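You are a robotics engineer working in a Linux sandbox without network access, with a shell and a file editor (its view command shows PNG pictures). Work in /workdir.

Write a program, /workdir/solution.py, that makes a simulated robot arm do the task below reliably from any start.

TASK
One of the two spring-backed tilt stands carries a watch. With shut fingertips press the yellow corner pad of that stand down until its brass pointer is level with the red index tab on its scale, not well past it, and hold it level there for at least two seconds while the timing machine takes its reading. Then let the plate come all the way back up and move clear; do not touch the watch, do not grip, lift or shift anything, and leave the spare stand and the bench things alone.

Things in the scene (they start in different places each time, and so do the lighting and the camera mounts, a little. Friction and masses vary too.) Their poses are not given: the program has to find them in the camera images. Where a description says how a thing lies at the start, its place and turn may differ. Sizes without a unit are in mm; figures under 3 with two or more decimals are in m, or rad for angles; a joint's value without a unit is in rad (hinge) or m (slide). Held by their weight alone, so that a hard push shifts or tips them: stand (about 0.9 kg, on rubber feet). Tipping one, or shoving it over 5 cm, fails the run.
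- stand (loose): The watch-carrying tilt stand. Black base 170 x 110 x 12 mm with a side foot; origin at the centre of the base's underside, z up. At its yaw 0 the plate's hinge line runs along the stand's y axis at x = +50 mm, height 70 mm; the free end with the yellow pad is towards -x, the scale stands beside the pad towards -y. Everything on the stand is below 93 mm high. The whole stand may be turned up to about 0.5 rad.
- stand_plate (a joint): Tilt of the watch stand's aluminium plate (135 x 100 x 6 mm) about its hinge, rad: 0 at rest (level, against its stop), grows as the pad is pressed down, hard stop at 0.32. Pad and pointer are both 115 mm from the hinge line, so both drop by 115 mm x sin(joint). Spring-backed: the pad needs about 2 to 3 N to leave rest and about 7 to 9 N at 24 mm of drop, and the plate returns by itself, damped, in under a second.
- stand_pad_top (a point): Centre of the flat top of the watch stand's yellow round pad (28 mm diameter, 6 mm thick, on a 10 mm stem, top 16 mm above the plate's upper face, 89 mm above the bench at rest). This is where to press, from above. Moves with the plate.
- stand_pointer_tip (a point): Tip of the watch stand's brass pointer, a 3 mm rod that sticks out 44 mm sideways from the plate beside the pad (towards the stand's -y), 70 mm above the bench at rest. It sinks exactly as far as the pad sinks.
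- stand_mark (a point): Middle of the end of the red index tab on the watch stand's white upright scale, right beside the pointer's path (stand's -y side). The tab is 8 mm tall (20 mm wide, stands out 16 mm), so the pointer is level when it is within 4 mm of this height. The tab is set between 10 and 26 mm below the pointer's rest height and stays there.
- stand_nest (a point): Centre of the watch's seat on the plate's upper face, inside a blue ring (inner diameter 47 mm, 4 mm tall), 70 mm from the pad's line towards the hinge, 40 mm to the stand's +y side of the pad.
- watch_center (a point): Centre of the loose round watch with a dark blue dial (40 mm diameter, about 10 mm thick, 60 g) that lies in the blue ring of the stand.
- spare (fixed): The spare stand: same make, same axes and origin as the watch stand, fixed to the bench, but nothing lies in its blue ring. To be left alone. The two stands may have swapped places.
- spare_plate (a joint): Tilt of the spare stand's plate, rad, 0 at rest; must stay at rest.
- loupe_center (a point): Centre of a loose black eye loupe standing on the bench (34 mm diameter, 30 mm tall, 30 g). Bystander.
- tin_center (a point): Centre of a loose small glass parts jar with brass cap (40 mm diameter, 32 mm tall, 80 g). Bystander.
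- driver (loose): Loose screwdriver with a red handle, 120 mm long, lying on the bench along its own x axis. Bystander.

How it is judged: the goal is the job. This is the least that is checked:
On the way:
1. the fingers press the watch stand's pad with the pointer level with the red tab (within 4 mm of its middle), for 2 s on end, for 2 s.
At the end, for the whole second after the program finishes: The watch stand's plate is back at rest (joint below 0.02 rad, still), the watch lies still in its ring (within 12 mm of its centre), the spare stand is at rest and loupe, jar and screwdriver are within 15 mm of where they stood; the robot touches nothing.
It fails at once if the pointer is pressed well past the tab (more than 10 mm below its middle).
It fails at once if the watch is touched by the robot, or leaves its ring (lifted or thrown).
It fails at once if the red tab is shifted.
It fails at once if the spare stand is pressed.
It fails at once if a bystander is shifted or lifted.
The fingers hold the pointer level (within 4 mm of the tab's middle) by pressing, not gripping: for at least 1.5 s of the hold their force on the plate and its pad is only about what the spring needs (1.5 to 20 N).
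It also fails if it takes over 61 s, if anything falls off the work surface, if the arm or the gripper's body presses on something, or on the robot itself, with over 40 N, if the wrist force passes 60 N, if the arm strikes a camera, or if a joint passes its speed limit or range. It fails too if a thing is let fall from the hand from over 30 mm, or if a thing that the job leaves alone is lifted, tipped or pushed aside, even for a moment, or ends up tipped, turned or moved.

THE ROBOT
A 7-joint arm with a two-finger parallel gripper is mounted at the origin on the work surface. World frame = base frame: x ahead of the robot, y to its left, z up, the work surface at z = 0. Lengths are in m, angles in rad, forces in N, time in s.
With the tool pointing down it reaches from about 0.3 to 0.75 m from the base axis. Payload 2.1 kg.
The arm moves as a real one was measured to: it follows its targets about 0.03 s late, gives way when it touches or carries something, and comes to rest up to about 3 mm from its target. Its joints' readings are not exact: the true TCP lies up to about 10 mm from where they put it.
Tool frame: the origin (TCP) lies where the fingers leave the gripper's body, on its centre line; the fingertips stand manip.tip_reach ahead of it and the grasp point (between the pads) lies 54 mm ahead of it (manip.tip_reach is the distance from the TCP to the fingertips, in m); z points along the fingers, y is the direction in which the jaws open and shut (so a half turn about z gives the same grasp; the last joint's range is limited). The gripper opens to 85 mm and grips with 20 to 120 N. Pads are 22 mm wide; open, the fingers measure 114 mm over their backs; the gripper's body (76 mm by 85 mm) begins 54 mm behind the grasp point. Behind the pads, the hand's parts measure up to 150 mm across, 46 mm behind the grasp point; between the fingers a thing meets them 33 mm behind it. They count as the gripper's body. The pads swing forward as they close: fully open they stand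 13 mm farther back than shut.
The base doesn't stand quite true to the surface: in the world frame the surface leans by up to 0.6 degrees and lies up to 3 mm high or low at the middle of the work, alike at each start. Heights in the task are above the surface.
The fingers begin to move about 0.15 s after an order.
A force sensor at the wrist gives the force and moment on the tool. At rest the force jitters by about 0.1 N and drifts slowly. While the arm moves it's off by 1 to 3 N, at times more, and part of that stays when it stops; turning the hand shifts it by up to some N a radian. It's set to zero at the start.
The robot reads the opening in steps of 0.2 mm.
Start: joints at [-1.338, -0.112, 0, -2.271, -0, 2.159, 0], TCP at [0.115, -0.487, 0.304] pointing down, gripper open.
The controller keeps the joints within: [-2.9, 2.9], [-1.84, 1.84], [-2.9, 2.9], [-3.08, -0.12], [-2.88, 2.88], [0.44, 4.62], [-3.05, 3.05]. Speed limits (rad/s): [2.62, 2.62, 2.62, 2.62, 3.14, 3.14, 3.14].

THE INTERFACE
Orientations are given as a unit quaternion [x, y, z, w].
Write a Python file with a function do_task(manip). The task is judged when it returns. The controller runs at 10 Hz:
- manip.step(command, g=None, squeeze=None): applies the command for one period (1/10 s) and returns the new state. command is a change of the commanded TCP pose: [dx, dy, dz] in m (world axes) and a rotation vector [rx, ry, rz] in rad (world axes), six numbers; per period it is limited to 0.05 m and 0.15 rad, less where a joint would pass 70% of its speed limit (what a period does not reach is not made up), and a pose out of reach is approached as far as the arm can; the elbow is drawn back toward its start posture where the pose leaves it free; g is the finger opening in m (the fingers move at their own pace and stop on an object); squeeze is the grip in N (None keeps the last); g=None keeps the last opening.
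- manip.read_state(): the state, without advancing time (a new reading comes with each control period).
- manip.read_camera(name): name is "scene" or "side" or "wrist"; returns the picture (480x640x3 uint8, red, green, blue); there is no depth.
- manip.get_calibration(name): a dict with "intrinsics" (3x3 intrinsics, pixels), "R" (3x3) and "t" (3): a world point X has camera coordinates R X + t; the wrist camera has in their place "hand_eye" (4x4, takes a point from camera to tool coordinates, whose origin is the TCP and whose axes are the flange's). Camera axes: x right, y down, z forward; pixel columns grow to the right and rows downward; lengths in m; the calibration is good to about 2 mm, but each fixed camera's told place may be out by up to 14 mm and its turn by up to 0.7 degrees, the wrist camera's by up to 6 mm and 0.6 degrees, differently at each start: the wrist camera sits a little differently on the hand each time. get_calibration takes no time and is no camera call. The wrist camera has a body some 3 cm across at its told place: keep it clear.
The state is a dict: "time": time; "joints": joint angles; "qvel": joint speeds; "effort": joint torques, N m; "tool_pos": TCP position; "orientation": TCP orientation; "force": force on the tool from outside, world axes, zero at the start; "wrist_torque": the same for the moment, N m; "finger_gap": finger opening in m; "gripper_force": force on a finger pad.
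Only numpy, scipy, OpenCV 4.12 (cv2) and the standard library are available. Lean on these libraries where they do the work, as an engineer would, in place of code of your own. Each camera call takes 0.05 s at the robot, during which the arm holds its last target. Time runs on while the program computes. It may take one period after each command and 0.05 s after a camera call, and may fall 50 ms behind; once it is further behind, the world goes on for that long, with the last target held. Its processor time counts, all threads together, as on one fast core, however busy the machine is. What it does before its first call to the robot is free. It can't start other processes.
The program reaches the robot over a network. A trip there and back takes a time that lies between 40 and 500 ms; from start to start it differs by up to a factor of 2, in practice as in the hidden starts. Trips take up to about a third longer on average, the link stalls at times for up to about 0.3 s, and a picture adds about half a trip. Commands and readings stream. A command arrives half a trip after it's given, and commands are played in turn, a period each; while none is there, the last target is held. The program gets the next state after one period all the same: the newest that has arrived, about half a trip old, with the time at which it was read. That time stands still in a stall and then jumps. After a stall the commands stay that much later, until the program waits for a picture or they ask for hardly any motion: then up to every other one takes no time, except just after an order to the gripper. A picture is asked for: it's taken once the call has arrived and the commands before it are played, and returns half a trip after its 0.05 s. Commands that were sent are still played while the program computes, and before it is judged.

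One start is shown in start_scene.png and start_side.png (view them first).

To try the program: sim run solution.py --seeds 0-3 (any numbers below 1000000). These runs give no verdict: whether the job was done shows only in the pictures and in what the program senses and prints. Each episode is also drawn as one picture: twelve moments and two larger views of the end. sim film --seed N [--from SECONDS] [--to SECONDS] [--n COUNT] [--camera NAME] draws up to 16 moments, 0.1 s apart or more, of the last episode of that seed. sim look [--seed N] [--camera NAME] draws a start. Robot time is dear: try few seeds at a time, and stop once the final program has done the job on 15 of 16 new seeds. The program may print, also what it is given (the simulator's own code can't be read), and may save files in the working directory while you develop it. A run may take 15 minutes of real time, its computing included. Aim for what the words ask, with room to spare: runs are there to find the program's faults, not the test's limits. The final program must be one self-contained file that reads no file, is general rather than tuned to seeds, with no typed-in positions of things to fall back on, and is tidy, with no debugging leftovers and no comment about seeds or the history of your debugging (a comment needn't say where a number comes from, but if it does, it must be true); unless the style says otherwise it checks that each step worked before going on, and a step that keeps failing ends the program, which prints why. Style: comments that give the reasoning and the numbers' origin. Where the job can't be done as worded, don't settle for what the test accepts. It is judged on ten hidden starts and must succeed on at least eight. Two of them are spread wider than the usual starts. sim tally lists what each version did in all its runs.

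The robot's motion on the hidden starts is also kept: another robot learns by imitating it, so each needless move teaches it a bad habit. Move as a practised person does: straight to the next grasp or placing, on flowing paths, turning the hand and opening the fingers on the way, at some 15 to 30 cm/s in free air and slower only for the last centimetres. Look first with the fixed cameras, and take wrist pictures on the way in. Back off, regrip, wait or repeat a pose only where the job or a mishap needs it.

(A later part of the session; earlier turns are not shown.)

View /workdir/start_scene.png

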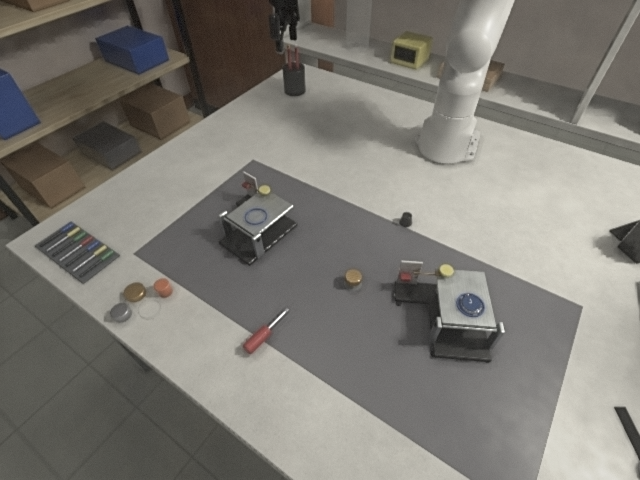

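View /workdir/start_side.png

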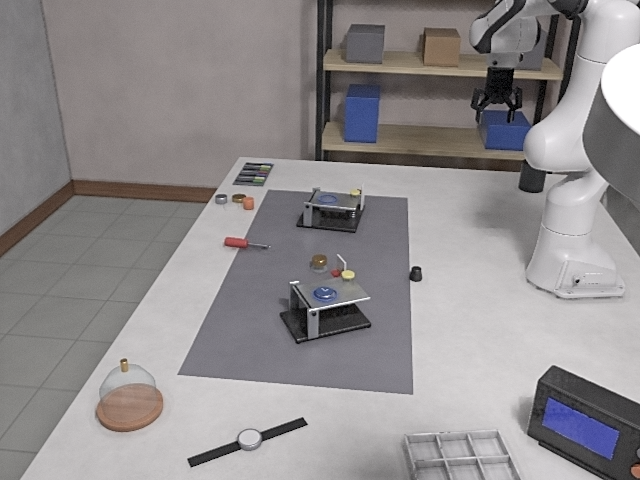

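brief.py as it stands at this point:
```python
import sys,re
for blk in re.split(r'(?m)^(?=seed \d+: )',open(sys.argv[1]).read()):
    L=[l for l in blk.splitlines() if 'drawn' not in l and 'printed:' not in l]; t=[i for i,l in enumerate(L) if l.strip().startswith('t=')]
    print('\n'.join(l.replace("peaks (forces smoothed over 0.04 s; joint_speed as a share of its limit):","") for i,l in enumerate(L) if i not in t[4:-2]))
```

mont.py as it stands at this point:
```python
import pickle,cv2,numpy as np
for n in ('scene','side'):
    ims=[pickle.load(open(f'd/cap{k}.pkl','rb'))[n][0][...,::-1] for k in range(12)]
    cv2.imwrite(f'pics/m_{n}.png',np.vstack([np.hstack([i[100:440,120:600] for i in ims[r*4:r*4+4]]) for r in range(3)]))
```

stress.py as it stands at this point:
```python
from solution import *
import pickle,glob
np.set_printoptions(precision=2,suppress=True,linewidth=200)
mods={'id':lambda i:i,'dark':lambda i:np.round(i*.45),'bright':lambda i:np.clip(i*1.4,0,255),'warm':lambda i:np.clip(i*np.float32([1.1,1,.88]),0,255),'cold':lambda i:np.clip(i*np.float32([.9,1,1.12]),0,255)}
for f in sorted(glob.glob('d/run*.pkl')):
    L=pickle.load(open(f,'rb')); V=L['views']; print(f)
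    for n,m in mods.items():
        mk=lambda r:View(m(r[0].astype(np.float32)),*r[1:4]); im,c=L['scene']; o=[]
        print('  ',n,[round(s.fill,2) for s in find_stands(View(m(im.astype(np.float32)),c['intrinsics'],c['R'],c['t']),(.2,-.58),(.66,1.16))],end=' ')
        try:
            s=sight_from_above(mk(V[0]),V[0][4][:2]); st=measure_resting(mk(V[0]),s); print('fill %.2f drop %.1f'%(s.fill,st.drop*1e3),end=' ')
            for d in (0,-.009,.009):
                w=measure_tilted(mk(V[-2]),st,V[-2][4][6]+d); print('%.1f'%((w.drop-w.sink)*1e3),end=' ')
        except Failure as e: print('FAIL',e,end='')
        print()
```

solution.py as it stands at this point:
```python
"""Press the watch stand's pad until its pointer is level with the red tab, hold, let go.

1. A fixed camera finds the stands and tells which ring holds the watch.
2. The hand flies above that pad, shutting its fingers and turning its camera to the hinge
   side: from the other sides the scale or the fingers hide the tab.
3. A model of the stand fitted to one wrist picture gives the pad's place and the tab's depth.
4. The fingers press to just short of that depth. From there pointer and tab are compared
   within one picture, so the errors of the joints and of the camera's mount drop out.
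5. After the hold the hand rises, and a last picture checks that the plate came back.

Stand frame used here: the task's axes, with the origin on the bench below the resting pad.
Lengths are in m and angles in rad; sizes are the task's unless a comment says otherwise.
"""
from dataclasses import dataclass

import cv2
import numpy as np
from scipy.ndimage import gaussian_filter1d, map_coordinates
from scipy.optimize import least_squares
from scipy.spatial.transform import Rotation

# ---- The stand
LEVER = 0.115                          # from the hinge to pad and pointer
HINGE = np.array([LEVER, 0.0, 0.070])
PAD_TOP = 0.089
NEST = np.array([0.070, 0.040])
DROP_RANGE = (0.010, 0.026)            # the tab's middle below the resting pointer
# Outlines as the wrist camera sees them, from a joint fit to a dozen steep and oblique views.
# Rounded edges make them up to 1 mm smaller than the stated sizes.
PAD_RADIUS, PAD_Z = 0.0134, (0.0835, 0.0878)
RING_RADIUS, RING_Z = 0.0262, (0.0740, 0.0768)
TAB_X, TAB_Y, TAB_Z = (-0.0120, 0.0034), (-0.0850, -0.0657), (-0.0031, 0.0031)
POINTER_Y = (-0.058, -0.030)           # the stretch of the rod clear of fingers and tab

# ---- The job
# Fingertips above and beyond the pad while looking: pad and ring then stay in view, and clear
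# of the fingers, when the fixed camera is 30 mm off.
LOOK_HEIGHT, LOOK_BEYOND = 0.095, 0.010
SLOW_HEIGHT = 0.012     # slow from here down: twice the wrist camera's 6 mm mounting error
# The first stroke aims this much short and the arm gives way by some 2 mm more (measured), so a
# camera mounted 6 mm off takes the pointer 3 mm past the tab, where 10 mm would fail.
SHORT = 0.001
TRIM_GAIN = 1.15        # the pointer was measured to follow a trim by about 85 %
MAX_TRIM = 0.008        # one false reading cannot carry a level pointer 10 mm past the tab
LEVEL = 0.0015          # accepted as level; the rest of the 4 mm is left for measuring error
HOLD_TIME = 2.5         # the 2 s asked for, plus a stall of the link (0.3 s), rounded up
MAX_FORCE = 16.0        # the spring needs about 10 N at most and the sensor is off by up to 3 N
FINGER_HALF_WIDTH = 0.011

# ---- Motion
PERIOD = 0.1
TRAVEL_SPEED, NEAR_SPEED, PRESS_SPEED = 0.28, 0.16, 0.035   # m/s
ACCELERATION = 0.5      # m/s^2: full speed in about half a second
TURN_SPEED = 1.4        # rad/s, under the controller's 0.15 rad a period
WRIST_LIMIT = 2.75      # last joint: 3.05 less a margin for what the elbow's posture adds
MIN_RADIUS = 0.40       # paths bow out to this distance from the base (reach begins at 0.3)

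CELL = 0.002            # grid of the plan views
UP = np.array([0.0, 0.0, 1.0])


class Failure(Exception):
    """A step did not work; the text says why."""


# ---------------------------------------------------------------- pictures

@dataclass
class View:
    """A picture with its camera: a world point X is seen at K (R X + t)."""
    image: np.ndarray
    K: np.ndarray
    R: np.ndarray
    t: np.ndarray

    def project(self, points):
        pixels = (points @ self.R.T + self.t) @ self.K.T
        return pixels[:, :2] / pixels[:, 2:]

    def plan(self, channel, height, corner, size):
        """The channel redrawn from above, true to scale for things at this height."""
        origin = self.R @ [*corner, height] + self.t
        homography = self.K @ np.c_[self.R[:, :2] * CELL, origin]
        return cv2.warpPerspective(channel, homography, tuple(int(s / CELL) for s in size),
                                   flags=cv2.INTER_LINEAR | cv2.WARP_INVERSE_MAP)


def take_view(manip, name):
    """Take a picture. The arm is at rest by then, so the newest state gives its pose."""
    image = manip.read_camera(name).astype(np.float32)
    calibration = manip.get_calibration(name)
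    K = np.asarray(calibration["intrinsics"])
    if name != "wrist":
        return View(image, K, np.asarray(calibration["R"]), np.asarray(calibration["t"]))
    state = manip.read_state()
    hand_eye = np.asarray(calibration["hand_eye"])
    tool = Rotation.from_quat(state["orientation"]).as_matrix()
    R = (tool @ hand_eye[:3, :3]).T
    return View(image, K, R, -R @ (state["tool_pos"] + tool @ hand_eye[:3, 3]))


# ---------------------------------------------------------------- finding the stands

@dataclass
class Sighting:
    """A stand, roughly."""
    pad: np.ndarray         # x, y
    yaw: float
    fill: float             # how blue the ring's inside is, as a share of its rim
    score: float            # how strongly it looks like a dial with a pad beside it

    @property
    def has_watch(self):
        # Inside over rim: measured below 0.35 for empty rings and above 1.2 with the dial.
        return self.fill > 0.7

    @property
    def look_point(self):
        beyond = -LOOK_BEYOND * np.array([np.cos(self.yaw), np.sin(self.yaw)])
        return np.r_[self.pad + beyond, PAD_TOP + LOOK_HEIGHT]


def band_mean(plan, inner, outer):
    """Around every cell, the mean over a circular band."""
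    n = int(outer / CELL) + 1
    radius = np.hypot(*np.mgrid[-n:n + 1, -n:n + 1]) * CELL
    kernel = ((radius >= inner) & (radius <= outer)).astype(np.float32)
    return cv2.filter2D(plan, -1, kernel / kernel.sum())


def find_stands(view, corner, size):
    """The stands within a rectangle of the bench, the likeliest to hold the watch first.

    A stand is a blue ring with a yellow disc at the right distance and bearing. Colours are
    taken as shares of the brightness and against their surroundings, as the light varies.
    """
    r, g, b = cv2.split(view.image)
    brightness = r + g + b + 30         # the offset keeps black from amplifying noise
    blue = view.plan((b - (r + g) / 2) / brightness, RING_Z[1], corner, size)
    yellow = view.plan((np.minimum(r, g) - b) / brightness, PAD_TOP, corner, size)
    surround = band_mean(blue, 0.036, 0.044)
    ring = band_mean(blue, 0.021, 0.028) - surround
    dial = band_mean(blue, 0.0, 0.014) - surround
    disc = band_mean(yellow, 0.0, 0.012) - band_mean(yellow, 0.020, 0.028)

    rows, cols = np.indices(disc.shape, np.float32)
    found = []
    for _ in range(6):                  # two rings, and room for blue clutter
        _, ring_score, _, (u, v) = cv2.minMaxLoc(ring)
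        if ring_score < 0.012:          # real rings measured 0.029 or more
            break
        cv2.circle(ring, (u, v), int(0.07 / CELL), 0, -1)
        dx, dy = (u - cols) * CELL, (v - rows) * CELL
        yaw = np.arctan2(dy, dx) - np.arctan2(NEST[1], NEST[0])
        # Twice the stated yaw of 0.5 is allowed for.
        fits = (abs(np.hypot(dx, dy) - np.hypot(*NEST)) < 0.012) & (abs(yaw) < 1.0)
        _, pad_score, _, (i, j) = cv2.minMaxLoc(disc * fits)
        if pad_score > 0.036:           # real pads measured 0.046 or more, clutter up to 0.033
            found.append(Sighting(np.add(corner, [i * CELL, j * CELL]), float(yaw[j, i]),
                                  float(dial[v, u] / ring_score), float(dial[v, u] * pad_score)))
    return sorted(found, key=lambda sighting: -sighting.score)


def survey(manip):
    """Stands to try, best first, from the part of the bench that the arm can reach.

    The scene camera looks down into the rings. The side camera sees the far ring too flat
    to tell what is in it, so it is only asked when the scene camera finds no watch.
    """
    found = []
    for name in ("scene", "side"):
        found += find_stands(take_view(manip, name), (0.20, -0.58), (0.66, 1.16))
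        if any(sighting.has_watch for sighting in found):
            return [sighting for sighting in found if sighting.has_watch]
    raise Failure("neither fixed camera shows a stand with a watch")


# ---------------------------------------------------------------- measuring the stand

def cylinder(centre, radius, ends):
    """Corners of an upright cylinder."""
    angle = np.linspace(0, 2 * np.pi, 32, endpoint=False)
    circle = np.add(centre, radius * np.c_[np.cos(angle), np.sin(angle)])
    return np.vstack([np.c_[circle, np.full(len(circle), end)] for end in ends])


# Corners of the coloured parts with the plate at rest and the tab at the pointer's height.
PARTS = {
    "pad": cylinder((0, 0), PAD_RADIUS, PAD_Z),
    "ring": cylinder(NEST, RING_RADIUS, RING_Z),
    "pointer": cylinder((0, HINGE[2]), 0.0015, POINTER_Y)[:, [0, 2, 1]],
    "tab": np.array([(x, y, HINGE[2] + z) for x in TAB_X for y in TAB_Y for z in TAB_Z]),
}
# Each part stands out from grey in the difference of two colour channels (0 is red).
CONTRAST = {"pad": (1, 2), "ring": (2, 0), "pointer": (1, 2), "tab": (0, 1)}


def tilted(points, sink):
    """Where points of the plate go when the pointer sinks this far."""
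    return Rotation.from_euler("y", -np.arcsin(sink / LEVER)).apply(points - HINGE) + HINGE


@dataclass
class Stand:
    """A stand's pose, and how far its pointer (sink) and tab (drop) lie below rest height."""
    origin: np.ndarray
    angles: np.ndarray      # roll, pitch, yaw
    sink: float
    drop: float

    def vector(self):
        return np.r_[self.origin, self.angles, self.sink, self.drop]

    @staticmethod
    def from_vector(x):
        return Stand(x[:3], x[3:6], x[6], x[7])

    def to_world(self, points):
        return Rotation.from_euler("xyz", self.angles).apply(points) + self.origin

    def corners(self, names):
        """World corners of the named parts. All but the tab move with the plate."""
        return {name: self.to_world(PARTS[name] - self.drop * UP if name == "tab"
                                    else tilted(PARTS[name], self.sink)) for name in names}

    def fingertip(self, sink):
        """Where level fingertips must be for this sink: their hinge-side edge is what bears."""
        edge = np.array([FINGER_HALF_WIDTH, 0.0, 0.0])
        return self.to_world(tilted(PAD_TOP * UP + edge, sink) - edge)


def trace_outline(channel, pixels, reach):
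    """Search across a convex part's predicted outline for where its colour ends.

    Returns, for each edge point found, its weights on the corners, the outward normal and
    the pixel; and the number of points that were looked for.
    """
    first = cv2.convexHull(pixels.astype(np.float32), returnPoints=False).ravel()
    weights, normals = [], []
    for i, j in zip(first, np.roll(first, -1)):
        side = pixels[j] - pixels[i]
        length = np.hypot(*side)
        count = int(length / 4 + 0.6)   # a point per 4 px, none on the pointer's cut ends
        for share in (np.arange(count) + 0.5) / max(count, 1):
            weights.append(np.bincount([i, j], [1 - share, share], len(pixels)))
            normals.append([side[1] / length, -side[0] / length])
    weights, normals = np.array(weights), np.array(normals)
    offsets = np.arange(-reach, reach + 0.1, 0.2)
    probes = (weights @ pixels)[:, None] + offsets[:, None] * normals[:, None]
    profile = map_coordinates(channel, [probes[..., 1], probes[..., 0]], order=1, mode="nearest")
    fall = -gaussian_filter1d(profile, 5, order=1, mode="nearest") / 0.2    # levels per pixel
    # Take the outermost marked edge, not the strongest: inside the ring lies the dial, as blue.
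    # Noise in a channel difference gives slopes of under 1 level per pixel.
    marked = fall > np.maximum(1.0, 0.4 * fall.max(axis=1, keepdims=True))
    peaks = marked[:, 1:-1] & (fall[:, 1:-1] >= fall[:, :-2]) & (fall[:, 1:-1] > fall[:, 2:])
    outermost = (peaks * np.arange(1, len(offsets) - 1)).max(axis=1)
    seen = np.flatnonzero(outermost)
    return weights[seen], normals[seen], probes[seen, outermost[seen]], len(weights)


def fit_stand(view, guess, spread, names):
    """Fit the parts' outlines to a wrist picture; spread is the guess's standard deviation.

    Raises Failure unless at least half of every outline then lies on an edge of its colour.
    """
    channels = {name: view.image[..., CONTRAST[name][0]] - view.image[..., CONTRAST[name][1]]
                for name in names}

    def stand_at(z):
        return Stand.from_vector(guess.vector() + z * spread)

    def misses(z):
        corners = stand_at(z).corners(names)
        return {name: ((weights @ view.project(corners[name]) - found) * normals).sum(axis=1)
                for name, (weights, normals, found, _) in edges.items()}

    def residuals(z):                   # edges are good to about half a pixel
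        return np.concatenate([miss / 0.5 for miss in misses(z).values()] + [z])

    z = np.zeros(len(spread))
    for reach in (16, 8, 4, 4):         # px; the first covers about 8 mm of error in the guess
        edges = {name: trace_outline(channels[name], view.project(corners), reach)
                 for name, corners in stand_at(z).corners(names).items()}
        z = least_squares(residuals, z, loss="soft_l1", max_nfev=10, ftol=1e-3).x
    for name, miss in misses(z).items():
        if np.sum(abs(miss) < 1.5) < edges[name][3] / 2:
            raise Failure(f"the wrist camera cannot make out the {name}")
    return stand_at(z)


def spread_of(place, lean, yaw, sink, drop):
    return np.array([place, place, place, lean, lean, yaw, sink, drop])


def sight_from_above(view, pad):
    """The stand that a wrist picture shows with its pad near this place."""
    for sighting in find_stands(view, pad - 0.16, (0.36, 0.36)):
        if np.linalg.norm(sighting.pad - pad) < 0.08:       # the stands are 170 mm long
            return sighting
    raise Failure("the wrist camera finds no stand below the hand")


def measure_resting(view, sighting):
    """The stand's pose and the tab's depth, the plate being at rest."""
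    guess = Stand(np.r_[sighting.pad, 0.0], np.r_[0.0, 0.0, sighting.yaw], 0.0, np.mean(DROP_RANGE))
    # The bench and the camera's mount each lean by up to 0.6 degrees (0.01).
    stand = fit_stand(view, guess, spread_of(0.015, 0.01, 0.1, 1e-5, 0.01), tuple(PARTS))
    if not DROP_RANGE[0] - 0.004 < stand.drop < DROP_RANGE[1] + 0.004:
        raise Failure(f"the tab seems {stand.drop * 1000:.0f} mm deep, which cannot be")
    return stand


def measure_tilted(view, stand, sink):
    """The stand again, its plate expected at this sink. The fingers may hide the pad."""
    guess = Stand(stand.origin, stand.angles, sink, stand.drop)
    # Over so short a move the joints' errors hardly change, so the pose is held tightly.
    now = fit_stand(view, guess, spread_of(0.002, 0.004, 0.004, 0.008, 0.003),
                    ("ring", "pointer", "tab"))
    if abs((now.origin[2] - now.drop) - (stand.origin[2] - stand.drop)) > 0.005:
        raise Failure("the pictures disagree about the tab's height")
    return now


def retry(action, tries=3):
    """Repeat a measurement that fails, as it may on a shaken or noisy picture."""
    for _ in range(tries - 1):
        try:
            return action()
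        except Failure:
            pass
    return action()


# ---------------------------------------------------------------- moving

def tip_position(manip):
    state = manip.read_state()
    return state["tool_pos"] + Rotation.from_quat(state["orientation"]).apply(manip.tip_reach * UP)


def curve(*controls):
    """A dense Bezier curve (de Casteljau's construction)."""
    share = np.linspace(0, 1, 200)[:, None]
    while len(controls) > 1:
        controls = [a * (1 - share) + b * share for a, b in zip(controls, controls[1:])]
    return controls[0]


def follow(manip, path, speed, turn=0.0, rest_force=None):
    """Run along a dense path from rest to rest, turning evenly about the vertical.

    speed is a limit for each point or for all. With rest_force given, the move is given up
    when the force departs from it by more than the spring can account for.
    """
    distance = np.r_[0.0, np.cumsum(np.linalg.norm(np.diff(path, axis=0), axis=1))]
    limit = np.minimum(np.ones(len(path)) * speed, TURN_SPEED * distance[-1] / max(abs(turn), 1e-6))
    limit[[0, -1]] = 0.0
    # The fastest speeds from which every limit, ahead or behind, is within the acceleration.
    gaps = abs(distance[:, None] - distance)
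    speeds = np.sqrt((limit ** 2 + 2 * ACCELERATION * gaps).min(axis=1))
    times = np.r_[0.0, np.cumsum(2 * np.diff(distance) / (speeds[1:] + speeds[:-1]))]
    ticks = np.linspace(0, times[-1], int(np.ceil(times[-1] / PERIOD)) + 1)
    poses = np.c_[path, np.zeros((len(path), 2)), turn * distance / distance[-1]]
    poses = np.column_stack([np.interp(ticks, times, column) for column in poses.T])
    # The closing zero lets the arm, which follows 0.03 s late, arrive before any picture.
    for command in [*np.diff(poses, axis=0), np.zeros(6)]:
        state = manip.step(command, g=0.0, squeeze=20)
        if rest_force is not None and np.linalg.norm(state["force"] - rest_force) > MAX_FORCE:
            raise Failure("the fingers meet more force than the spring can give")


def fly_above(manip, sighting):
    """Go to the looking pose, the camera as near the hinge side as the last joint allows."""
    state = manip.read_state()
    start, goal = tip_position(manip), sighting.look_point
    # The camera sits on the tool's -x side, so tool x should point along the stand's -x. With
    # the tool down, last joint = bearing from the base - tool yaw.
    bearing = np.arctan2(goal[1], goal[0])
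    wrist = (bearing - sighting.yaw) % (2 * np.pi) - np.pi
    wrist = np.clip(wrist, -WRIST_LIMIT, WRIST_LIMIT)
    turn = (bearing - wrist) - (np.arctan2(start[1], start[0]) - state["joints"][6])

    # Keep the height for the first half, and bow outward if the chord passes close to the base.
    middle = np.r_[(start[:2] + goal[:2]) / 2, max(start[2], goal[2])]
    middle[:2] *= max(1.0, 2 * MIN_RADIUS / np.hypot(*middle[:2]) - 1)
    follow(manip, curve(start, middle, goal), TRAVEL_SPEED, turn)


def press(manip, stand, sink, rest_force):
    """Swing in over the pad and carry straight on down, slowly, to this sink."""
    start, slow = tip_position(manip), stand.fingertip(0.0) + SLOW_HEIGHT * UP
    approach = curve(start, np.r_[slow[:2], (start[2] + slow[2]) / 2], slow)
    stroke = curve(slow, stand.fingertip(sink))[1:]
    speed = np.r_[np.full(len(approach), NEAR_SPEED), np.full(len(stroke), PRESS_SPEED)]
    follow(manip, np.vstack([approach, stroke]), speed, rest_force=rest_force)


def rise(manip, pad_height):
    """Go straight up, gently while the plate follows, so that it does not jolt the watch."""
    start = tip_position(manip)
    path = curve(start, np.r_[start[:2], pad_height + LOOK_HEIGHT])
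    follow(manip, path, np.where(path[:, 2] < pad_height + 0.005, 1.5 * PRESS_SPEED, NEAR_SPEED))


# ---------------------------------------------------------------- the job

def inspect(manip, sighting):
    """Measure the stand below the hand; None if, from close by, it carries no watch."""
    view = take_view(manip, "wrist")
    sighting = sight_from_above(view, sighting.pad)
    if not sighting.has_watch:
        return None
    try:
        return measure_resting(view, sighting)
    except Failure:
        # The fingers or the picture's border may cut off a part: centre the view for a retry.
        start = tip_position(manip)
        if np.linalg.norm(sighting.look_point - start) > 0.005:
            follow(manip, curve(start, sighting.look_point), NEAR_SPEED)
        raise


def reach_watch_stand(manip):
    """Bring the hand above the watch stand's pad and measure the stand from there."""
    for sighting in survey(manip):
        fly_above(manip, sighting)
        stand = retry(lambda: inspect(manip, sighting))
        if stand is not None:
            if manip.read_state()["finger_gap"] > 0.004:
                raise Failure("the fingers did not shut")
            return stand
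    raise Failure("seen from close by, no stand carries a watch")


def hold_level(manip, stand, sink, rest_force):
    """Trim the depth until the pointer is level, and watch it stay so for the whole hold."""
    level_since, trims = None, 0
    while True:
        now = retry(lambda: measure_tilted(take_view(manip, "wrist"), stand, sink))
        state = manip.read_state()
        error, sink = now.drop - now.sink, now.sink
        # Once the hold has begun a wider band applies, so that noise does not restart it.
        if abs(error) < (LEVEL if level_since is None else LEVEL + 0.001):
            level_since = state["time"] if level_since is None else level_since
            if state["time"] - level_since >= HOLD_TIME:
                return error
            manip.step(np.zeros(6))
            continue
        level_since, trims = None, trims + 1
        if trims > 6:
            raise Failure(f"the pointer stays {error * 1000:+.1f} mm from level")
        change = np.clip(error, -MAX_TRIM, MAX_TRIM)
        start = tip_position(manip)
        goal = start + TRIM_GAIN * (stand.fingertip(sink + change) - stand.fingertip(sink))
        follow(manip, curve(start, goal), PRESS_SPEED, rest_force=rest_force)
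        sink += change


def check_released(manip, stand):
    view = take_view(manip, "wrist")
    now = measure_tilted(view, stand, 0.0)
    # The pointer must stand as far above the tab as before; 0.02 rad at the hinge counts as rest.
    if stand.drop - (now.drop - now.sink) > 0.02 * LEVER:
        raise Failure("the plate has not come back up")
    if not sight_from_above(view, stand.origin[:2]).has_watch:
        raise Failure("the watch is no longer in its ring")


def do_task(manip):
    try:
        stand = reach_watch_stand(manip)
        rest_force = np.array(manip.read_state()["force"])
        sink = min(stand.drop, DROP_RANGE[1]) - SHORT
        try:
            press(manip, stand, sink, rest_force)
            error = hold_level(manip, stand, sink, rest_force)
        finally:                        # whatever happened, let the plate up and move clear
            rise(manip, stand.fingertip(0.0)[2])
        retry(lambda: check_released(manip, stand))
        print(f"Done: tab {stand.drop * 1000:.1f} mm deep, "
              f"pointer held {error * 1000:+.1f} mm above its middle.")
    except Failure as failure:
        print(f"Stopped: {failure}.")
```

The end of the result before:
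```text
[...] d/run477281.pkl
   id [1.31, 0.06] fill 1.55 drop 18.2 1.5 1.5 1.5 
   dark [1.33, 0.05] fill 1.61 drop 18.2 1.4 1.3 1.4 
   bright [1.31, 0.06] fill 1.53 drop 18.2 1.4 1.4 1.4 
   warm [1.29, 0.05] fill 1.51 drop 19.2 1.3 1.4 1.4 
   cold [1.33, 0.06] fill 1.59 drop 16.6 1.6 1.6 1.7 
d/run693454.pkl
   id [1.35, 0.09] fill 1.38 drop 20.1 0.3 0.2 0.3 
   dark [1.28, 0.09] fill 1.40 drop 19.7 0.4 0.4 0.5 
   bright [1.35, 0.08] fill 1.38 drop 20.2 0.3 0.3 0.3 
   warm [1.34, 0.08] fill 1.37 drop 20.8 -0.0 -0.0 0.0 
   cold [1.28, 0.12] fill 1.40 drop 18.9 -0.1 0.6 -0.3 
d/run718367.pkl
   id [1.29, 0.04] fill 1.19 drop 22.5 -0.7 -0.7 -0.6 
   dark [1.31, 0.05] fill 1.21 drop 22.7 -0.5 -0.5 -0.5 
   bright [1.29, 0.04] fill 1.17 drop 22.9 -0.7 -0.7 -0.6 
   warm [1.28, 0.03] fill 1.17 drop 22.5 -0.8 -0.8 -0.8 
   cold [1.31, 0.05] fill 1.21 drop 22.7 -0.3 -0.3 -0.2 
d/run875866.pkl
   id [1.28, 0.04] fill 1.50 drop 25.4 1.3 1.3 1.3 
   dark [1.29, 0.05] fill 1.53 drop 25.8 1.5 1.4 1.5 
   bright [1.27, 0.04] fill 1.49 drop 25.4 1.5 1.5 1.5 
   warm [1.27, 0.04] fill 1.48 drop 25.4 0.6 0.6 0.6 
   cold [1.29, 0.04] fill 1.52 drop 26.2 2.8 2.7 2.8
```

```bash
cd /workdir; python - <<'E'
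s=open('solution.py').read()
def rep(a,b):
    global s
    assert a in s,a
    s=s.replace(a,b)
rep('''def take_view(''','''def white_balance(image):
    """Remove the light's tint, or bright grey edges would pass for coloured ones.

    Bench, mat and plate are grey and fill most of every picture.
    """
    sample = image[::8, ::8].reshape(-1, 3) + 1.0
    sample = sample[sample[:, 1] >= np.median(sample[:, 1])]
    return (image * np.median(sample[:, 1:2] / sample, axis=0)).astype(np.float32)


def take_view(''')
rep("manip.read_camera(name).astype(np.float32)","white_balance(manip.read_camera(name))")
rep('''        if pad_score > 0.036:           # real pads measured 0.046 or more, clutter up to 0.033
''','''        if pad_score > 0.03:            # real pads measured 0.046 or more
''')
open('solution.py','w').write(s)
E
sed -i 's/View(m(r\[0\].astype(np.float32))/View(white_balance(m(r[0].astype(np.float32)))/; s/View(m(im.astype(np.float32))/View(white_balance(m(im.astype(np.float32)))/' stress.py; python stress.py
cat > t1.py <<'E'
from solution import *
import pickle
for k in range(12):
    o=pickle.load(open(f'd/cap{k}.pkl','rb'))
    for n in('scene','side'):
        im,c=o[n]; print(k,n,[(*s.pad.round(2).tolist(),round(s.yaw,1),round(s.fill,2),round(s.score*1e3,1)) for s in find_stands(View(white_balance(im),c['intrinsics'],c['R'],c['t']),(.2,-.58),(.66,1.16))])
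E
python t1.py
```

```text
d/run200711.pkl
   id [1.39, 0.02] fill 1.41 drop 16.7 0.7 0.7 0.7 
   dark [1.41, 0.01] fill 1.44 drop 16.4 0.7 0.7 0.7 
   bright [1.39, 0.02] fill 1.40 drop 16.8 1.1 1.1 1.2 
   warm [1.39, 0.02] fill 1.41 drop 16.7 0.6 0.6 0.6 
   cold [1.39, 0.02] fill 1.41 drop 16.8 0.2 -0.1 0.2 
d/run377931.pkl
   id [1.43, 0.3] fill 1.45 drop 23.4 0.1 0.1 0.1 
   dark [1.47, 0.31] fill 1.48 drop 23.4 0.1 0.1 0.1 
   bright [1.42, 0.3] fill 1.45 drop 24.6 0.3 0.3 0.3 
   warm [1.43, 0.3] fill 1.45 drop 23.3 -0.1 -0.0 -0.0 
   cold [1.43, 0.3] fill 1.45 drop 23.4 0.4 0.4 0.4 
d/run390961.pkl
   id [1.67, 0.17, -0.67] fill 1.36 drop 25.8 -0.1 -0.1 -0.0 
   dark [1.69, 0.18] fill 1.37 drop 25.8 -0.2 -0.3 -0.2 
   bright [1.71, 0.16, -0.67] fill 1.36 drop 26.1 0.1 0.1 0.1 
   warm [1.67, 0.16, -0.67] fill 1.36 drop 25.8 -0.1 -0.1 -0.1 
   cold [1.66, 0.17, -0.67] fill 1.36 drop 25.7 -0.1 -0.1 -0.0 
d/run470660.pkl
   id [1.77, 1.02, 0.13] fill 1.58 drop 11.2 -1.1 -1.1 -1.1 
   dark [1.8, 1.18, 0.13] fill 1.61 drop 11.5 -1.2 -1.2 -1.2 
   bright [1.76, 1.02, 0.12] fill 1.58 drop 11.5 -1.1 -1.1 -1.1 
   warm [1.77, 1.02, 0.13] fill 1.58 drop 11.2 -1.1 -1.1 -1.1 
   cold [1.76, 1.02, 0.13] fill 1.58 drop 11.2 -1.1 -1.1 -1.1 
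d/run477281.pkl
   id [1.32, 0.06, -0.08] fill 1.56 drop 18.0 1.4 1.4 1.4 
   dark [1.35, 0.06, -0.07] fill 1.64 drop 18.0 1.4 1.4 1.4 
   bright [1.31, 0.06, -0.08] fill 1.54 drop 18.0 1.3 1.2 1.3 
   warm [1.32, 0.06, -0.08] fill 1.56 drop 17.9 1.4 1.3 1.4 
   cold [1.32, 0.06, -0.08] fill 1.56 drop 18.0 1.4 1.4 1.4 
d/run693454.pkl
   id [1.27, 0.09] fill 1.39 drop 20.0 0.3 0.2 0.3 
   dark [1.29, 0.09] fill 1.41 drop 19.4 0.4 0.3 0.4 
   bright [1.35, 0.08] fill 1.38 drop 20.1 0.2 0.2 0.3 
   warm [1.27, 0.08] fill 1.39 drop 19.9 0.2 0.0 0.1 
   cold [1.27, 0.11] fill 1.39 drop 19.9 0.2 0.8 0.2 
d/run718367.pkl
   id [1.3, 0.04] fill 1.19 drop 22.7 -0.5 -0.6 -0.5 
   dark [1.31, 0.05] fill 1.21 drop 22.8 -0.4 -0.4 -0.4 
   bright [1.29, 0.04] fill 1.17 drop 23.1 -0.6 -0.7 -0.6 
   warm [1.3, 0.04] fill 1.19 drop 22.7 -0.6 -0.6 -0.5 
   cold [1.3, 0.04] fill 1.19 drop 22.7 -0.6 -0.6 -0.5 
d/run875866.pkl
   id [1.29, 0.04] fill 1.51 drop 25.9 1.6 1.6 1.6 
   dark [1.3, 0.05] fill 1.54 drop 26.4 2.0 2.0 2.0 
   bright [1.28, 0.04] fill 1.50 drop 25.9 1.8 1.7 1.8 
   warm [1.29, 0.04] fill 1.51 drop 25.8 1.6 1.6 1.6 
   cold [1.29, 0.04] fill 1.51 drop 25.9 1.6 1.6 1.6 
0 scene [(0.52, 0.31, -0.5, 1.77, 9.7), (0.85, -0.58, 1.0, 1.02, 1.4), (0.53, -0.22, 0.1, 0.13, 0.3)]
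0 side [(0.53, 0.34, -0.5, 1.16, 9.0), (0.54, -0.17, 0.1, 0.75, 2.7)]
1 scene [(0.39, -0.24, 0.1, 1.32, 4.8), (0.4, 0.24, -0.3, 0.06, 0.2), (0.85, -0.58, 1.0, -0.08, -0.1)]
1 side [(0.37, -0.28, 0.1, 1.27, 4.1), (0.39, 0.23, -0.4, 0.24, 1.4)]
2 scene [(0.52, 0.21, -0.4, 1.27, 7.9), (0.56, -0.11, -0.4, 0.09, 0.2)]
2 side [(0.53, 0.22, -0.4, 1.07, 6.9), (0.56, -0.1, -0.4, 0.59, 2.0), (0.8, -0.39, -1.0, 0.72, 0.6)]
3 scene [(0.45, -0.27, 0.5, 1.3, 5.7), (0.55, 0.28, -0.4, 0.04, 0.2)]
3 side [(0.42, -0.26, 0.4, 1.34, 5.6), (0.53, 0.29, -0.5, 0.15, 1.1)]
4 scene [(0.51, 0.35, -0.4, 1.43, 9.5), (0.52, -0.29, -0.6, 0.3, 0.8)]
4 side [(0.52, 0.36, -0.4, 1.13, 8.3), (0.53, -0.24, -0.6, 0.92, 2.3)]
5 scene [(0.34, -0.28, -0.2, 1.29, 5.8), (0.49, 0.22, -0.2, 0.04, 0.1)]
5 side [(0.34, -0.24, -0.3, 1.38, 4.5), (0.49, 0.24, -0.3, 0.2, 1.1)]
6 scene [(0.49, 0.18, -0.1, 1.67, 5.8), (0.59, -0.26, 0.2, 0.17, 0.5), (0.85, -0.58, 1.0, -0.67, -0.8)]
6 side [(0.48, 0.19, -0.1, 1.0, 7.4), (0.58, -0.25, 0.2, 0.64, 2.2), (0.78, -0.15, -1.0, 1.41, 1.7)]
7 scene [(0.42, -0.31, -0.3, 1.39, 4.1), (0.43, 0.33, 0.3, 0.02, 0.1)]
7 side [(0.44, -0.31, -0.3, 1.27, 2.9), (0.78, -0.12, -1.0, 1.51, 1.8), (0.44, 0.33, 0.2, 0.23, 1.7), (0.8, -0.3, 0.3, 1.41, 1.3)]
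8 scene [(0.44, 0.2, 0.3, 1.56, 6.1), (0.55, -0.29, -0.0, 0.23, 0.5)]
8 side [(0.42, 0.18, 0.3, 1.05, 6.5), (0.53, -0.33, 0.0, 0.94, 2.1)]
9 scene [(0.52, 0.31, -0.3, 1.36, 9.4), (0.49, -0.38, -0.1, 0.31, 0.8)]
9 side [(0.52, 0.32, -0.3, 1.06, 5.7), (0.48, -0.34, -0.0, 1.1, 2.4)]
10 scene [(0.59, -0.23, 0.3, 1.78, 6.9), (0.85, -0.56, 1.0, 0.81, 1.0), (0.51, 0.09, -0.0, 0.04, 0.1)]
10 side [(0.6, -0.16, 0.2, 1.45, 3.6), (0.52, 0.14, -0.0, 0.37, 1.5)]
11 scene [(0.45, 0.15, -0.4, 1.37, 9.1), (0.85, -0.58, 1.0, 0.47, 1.5), (0.4, -0.1, -0.4, 0.14, 0.4)]
11 side [(0.47, 0.15, -0.4, 0.88, 5.4), (0.42, -0.1, -0.5, 0.68, 2.5), (0.81, -0.42, 0.5, 1.38, 0.7)]
```

```bash
cd /workdir; python - <<'E'
s=open('solution.py').read()
def rep(a,b):
    global s
    assert a in s,a
    s=s.replace(a,b)
a=s.index("    found = []\n    for name in (\"scene\""); b=s.index('    raise Failure("neither')
s=s[:a]+'''    for name in ("scene", "side"):
        found = [sighting
                 for sighting in find_stands(take_view(manip, name), (0.20, -0.58), (0.66, 1.16))
                 if sighting.has_watch and np.hypot(*sighting.pad) < REACH]
        if found:
            return found
'''+s[b:]
rep('''MIN_RADIUS = 0.40 ''','''REACH = 0.77            # the arm's 0.75, plus the fixed cameras' error
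MIN_RADIUS = 0.40 ''')
rep("# Inside over rim: measured below 0.35 for empty rings and above 1.2 with the dial.","# Seen from above, empty rings measured below 0.35 and rings with the dial above 1.1.")
open('solution.py','w').write(s)
E
cat > devside.py <<'E'
_h=hold_level
def hold_level(m,st,*a):
    e=_h(m,st,*a); _log['hold']=[(m.m.read_camera(n),m.get_calibration(n)) for n in('side','scene')]; return e
E
cat solution.py devtail.py devside.py > dev.py; sim run dev.py --seeds 8-13 > o2.txt; python brief.py o2.txt
```

```text

seed 8: ran (14.2 s)
   {'wrist_N': 6.01, 'joint_speed': 0.29}
    t=4.6 o=[424.2 210.6   7.7] a=[-10.  -8. 284.] sink=0.0 drop=14.0 err=14.0 tip-model=[ 11.2 -11.2  87.9] F=[0.  1.7 0.3] q7=-2.78 cpu=0.11
    t=6.7 o=[424.6 211.7   6.6] a=[-13.  -8. 288.] sink=8.5 drop=12.5 err=4.1 tip-model=[-1.  -1.3 -1.9] F=[-1.9  0.8  4. ] q7=-2.71 cpu=0.09
    t=7.4 o=[424.6 211.8   6.3] a=[-11.  -8. 288.] sink=12.0 drop=12.3 err=0.3 tip-model=[-0.9 -1.1 -2.1] F=[-2.3  0.7  5.2] q7=-2.71 cpu=0.08
    t=8.0 o=[424.6 211.8   6.5] a=[-12.  -8. 288.] sink=12.2 drop=12.4 err=0.2 tip-model=[-0.9 -1.2 -2.1] F=[-2.2  1.   4.9] q7=-2.71 cpu=0.12
    t=10.1 o=[424.6 211.7   6.7] a=[-13.  -8. 288.] sink=12.4 drop=12.7 err=0.3 tip-model=[-0.9 -1.2 -2.1] F=[-2.5  1.4  5.1] q7=-2.71 cpu=0.12
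    t=12.8 o=[423.5 212.1   8. ] a=[ -7.  -8. 285.] sink=0.8 drop=14.1 err=13.2 tip-model=[ 0.2 -1.9 93.7] F=[ 0.2  1.6 -0.2] q7=-2.73 cpu=0.09
    Done: tab 14.0 mm deep, pointer held +0.3 mm above its middle.
    log 089926
seed 9: ran (13.32 s, 0.2 s of it while the program computed)
   {'wrist_N': 8.81, 'joint_speed': 0.44}
    t=3.2 o=[ 596.6 -246.8    8.3] a=[ -5. -34. 276.] sink=0.0 drop=22.8 err=22.8 tip-model=[-12.6   9.3  86.1] F=[-0.3 -0.2 -0.7] q7=2.54 cpu=0.12
    t=5.5 o=[ 596.6 -246.9    7.3] a=[-15. -34. 280.] sink=14.6 drop=22.1 err=7.5 tip-model=[-1.1 -0.3 -2.2] F=[-3.2  0.1  5.4] q7=2.52 cpu=0.12
    t=6.3 o=[ 596.6 -247.     7.4] a=[-16. -35. 280.] sink=22.1 drop=22.3 err=0.2 tip-model=[-1.  -0.3 -2.6] F=[-3.7  0.3  7.2] q7=2.51 cpu=0.08
    t=6.8 o=[ 596.6 -247.     7.4] a=[-17. -35. 280.] sink=22.3 drop=22.5 err=0.2 tip-model=[-1.  -0.3 -2.6] F=[-3.8  0.3  7.3] q7=2.51 cpu=0.13
    t=9.2 o=[ 596.6 -246.9    7.4] a=[-16. -35. 280.] sink=22.5 drop=22.3 err=-0.2 tip-model=[-1.  -0.3 -2.7] F=[-4.   0.3  7.4] q7=2.50 cpu=0.12
    t=11.9 o=[ 597.4 -245.4    9.6] a=[ -5. -34. 278.] sink=0.6 drop=23.6 err=23.0 tip-model=[-1.6 -1.4 91.5] F=[-0.8 -0.8 -0.6] q7=2.48 cpu=0.11
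    Done: tab 22.8 mm deep, pointer held -0.2 mm above its middle.
    log 187585
seed 10: ran (13.31 s)
   {'wrist_N': 7.77, 'joint_speed': 0.25}
    t=4.3 o=[521.2 302.1   5.4] a=[  14.  -13. -349.] sink=0.0 drop=22.3 err=22.3 tip-model=[-4.1  7.1 89.4] F=[0.3 0.4 0.1] q7=-2.18 cpu=0.13
    t=6.4 o=[521.1 302.    4. ] a=[   4.  -12. -348.] sink=17.9 drop=21.2 err=3.3 tip-model=[-1.3 -0.5  1.6] F=[-2.1 -0.5  6.1] q7=-2.20 cpu=0.12
    t=6.9 o=[521.1 301.9   4.2] a=[   1.  -12. -348.] sink=21.1 drop=21.8 err=0.7 tip-model=[-1.2 -0.5  1.5] F=[-2.1 -0.4  6.8] q7=-2.21 cpu=0.09
    t=7.3 o=[521.  301.8   4.4] a=[  -1.  -13. -348.] sink=21.4 drop=22.2 err=0.8 tip-model=[-1.2 -0.5  1.4] F=[-2.2 -0.7  7. ] q7=-2.21 cpu=0.11
    t=9.7 o=[521.1 302.1   4.2] a=[   3.  -12. -348.] sink=21.8 drop=21.5 err=-0.3 tip-model=[-1.2 -0.5  1.4] F=[-2.5 -0.7  6.9] q7=-2.22 cpu=0.09
    t=11.9 o=[520.6 303.7   6.6] a=[  14.  -12. -350.] sink=1.6 drop=23.2 err=21.6 tip-model=[-0.4 -0.9 92.9] F=[ 0.6  0.1 -0.3] q7=-2.25 cpu=0.11
    Done: tab 22.3 mm deep, pointer held -0.3 mm above its middle.
    log 040235
seed 11: ran (12.02 s, 0.18 s of it while the program computed)
   {'wrist_N': 5.86, 'joint_speed': 0.29}
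    t=4.1 o=[445.  161.7   3.8] a=[  -7.  -20. -474.] sink=0.0 drop=14.9 err=14.9 tip-model=[-6.6 -7.8 91.8] F=[-0.1  0.4  0.3] q7=-2.40 cpu=0.10
    t=6.0 o=[445.6 163.    2. ] a=[ -10.  -18. -470.] sink=11.4 drop=12.8 err=1.4 tip-model=[-1.3 -0.6  1. ] F=[-2.5  0.4  5.3] q7=-2.33 cpu=0.08
    t=6.4 o=[445.5 163.    2. ] a=[ -11.  -19. -470.] sink=11.5 drop=12.9 err=1.4 tip-model=[-1.3 -0.7  1.1] F=[-2.6  0.4  5.5] q7=-2.33 cpu=0.08
    t=6.8 o=[445.5 163.    2. ] a=[ -10.  -18. -469.] sink=11.5 drop=12.8 err=1.3 tip-model=[-1.3 -0.6  1. ] F=[-2.7  0.6  5.3] q7=-2.33 cpu=0.11
    t=8.6 o=[445.6 163.2   1.9] a=[  -8.  -18. -470.] sink=11.5 drop=12.5 err=1.0 tip-model=[-1.3 -0.7  1.1] F=[-2.9  1.1  5.1] q7=-2.33 cpu=0.12
    t=10.7 o=[444.4 163.3   4.8] a=[  -6.  -20. -474.] sink=1.7 drop=15.6 err=13.8 tip-model=[ 0.6 -1.2 94.2] F=[-0.1  0.6 -0.3] q7=-2.35 cpu=0.11
    Done: tab 14.9 mm deep, pointer held +1.0 mm above its middle.
    log 992055
seed 12: ran (12.9 s, 0.05 s of it while the program computed)
   {'wrist_N': 6.36, 'joint_speed': 0.51}
    t=3.2 o=[ 539.  -215.6   10. ] a=[  -1.  -12. -323.] sink=0.0 drop=15.5 err=15.5 tip-model=[-6.9  9.5 84.6] F=[0.  0.2 0.1] q7=2.80 cpu=0.14
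    t=5.3 o=[ 540.  -215.2    8.9] a=[   2.  -11. -322.] sink=6.5 drop=13.5 err=6.9 tip-model=[-2.6  0.3 -4.2] F=[-1.9  1.3  4.1] q7=2.81 cpu=0.12
    t=6.2 o=[ 540.1 -215.2    9. ] a=[   1.  -11. -322.] sink=13.4 drop=13.6 err=0.2 tip-model=[-2.5  0.2 -4.5] F=[-2.   1.1  5.7] q7=2.80 cpu=0.17
    t=6.7 o=[ 540.1 -215.2    8.9] a=[   1.  -11. -322.] sink=13.5 drop=13.6 err=0.1 tip-model=[-2.5  0.2 -4.6] F=[-2.   1.2  5.7] q7=2.80 cpu=0.10
    t=8.8 o=[ 540.2 -215.2    9.2] a=[   0.  -12. -322.] sink=14.1 drop=13.8 err=-0.3 tip-model=[-2.5  0.2 -4.5] F=[-2.2  1.4  5.8] q7=2.79 cpu=0.13
    t=11.5 o=[ 539.8 -213.8   11.5] a=[   1.  -12. -322.] sink=1.4 drop=16.5 err=15.1 tip-model=[-2.7 -1.3 93.1] F=[-0.6 -0.1  0.2] q7=2.75 cpu=0.10
    Done: tab 15.5 mm deep, pointer held -0.3 mm above its middle.
    log 197547
seed 13: ran (11.84 s, 0.21 s of it while the program computed)
   {'wrist_N': 7.32, 'joint_speed': 0.49}
    t=3.0 o=[ 474.9 -153.6    7.7] a=[   3.  -21. -239.] sink=0.0 drop=16.6 err=16.6 tip-model=[-12.9  13.2  87.9] F=[0.9 0.7 0.2] q7=2.68 cpu=0.20
    t=5.0 o=[ 475.  -153.2    6. ] a=[  -1.  -21. -237.] sink=8.9 drop=15.0 err=6.0 tip-model=[-0.8 -0.3 -3.3] F=[-1.1  2.   4.6] q7=2.78 cpu=0.12
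    t=5.7 o=[ 475.  -153.1    6.3] a=[  -2.  -21. -238.] sink=15.4 drop=15.4 err=-0.0 tip-model=[-0.7 -0.4 -3.3] F=[-1.2  2.5  6.1] q7=2.78 cpu=0.12
    t=6.1 o=[ 475.  -153.1    6.3] a=[  -3.  -21. -238.] sink=15.7 drop=15.7 err=0.0 tip-model=[-0.7 -0.5 -3.3] F=[-1.4  2.7  6.3] q7=2.78 cpu=0.13
    t=8.2 o=[ 475.1 -153.     6.5] a=[  -2.  -22. -238.] sink=16.4 drop=15.8 err=-0.6 tip-model=[-0.6 -0.5 -3.3] F=[-1.4  2.5  6.5] q7=2.77 cpu=0.12
    t=10.5 o=[ 475.8 -151.9    9.2] a=[   4.  -21. -239.] sink=1.0 drop=17.8 err=16.8 tip-model=[-1.6 -1.8 93. ] F=[1.1 0.8 0.1] q7=2.73 cpu=0.11
    Done: tab 16.6 mm deep, pointer held -0.6 mm above its middle.
    log 258672
6 run
```

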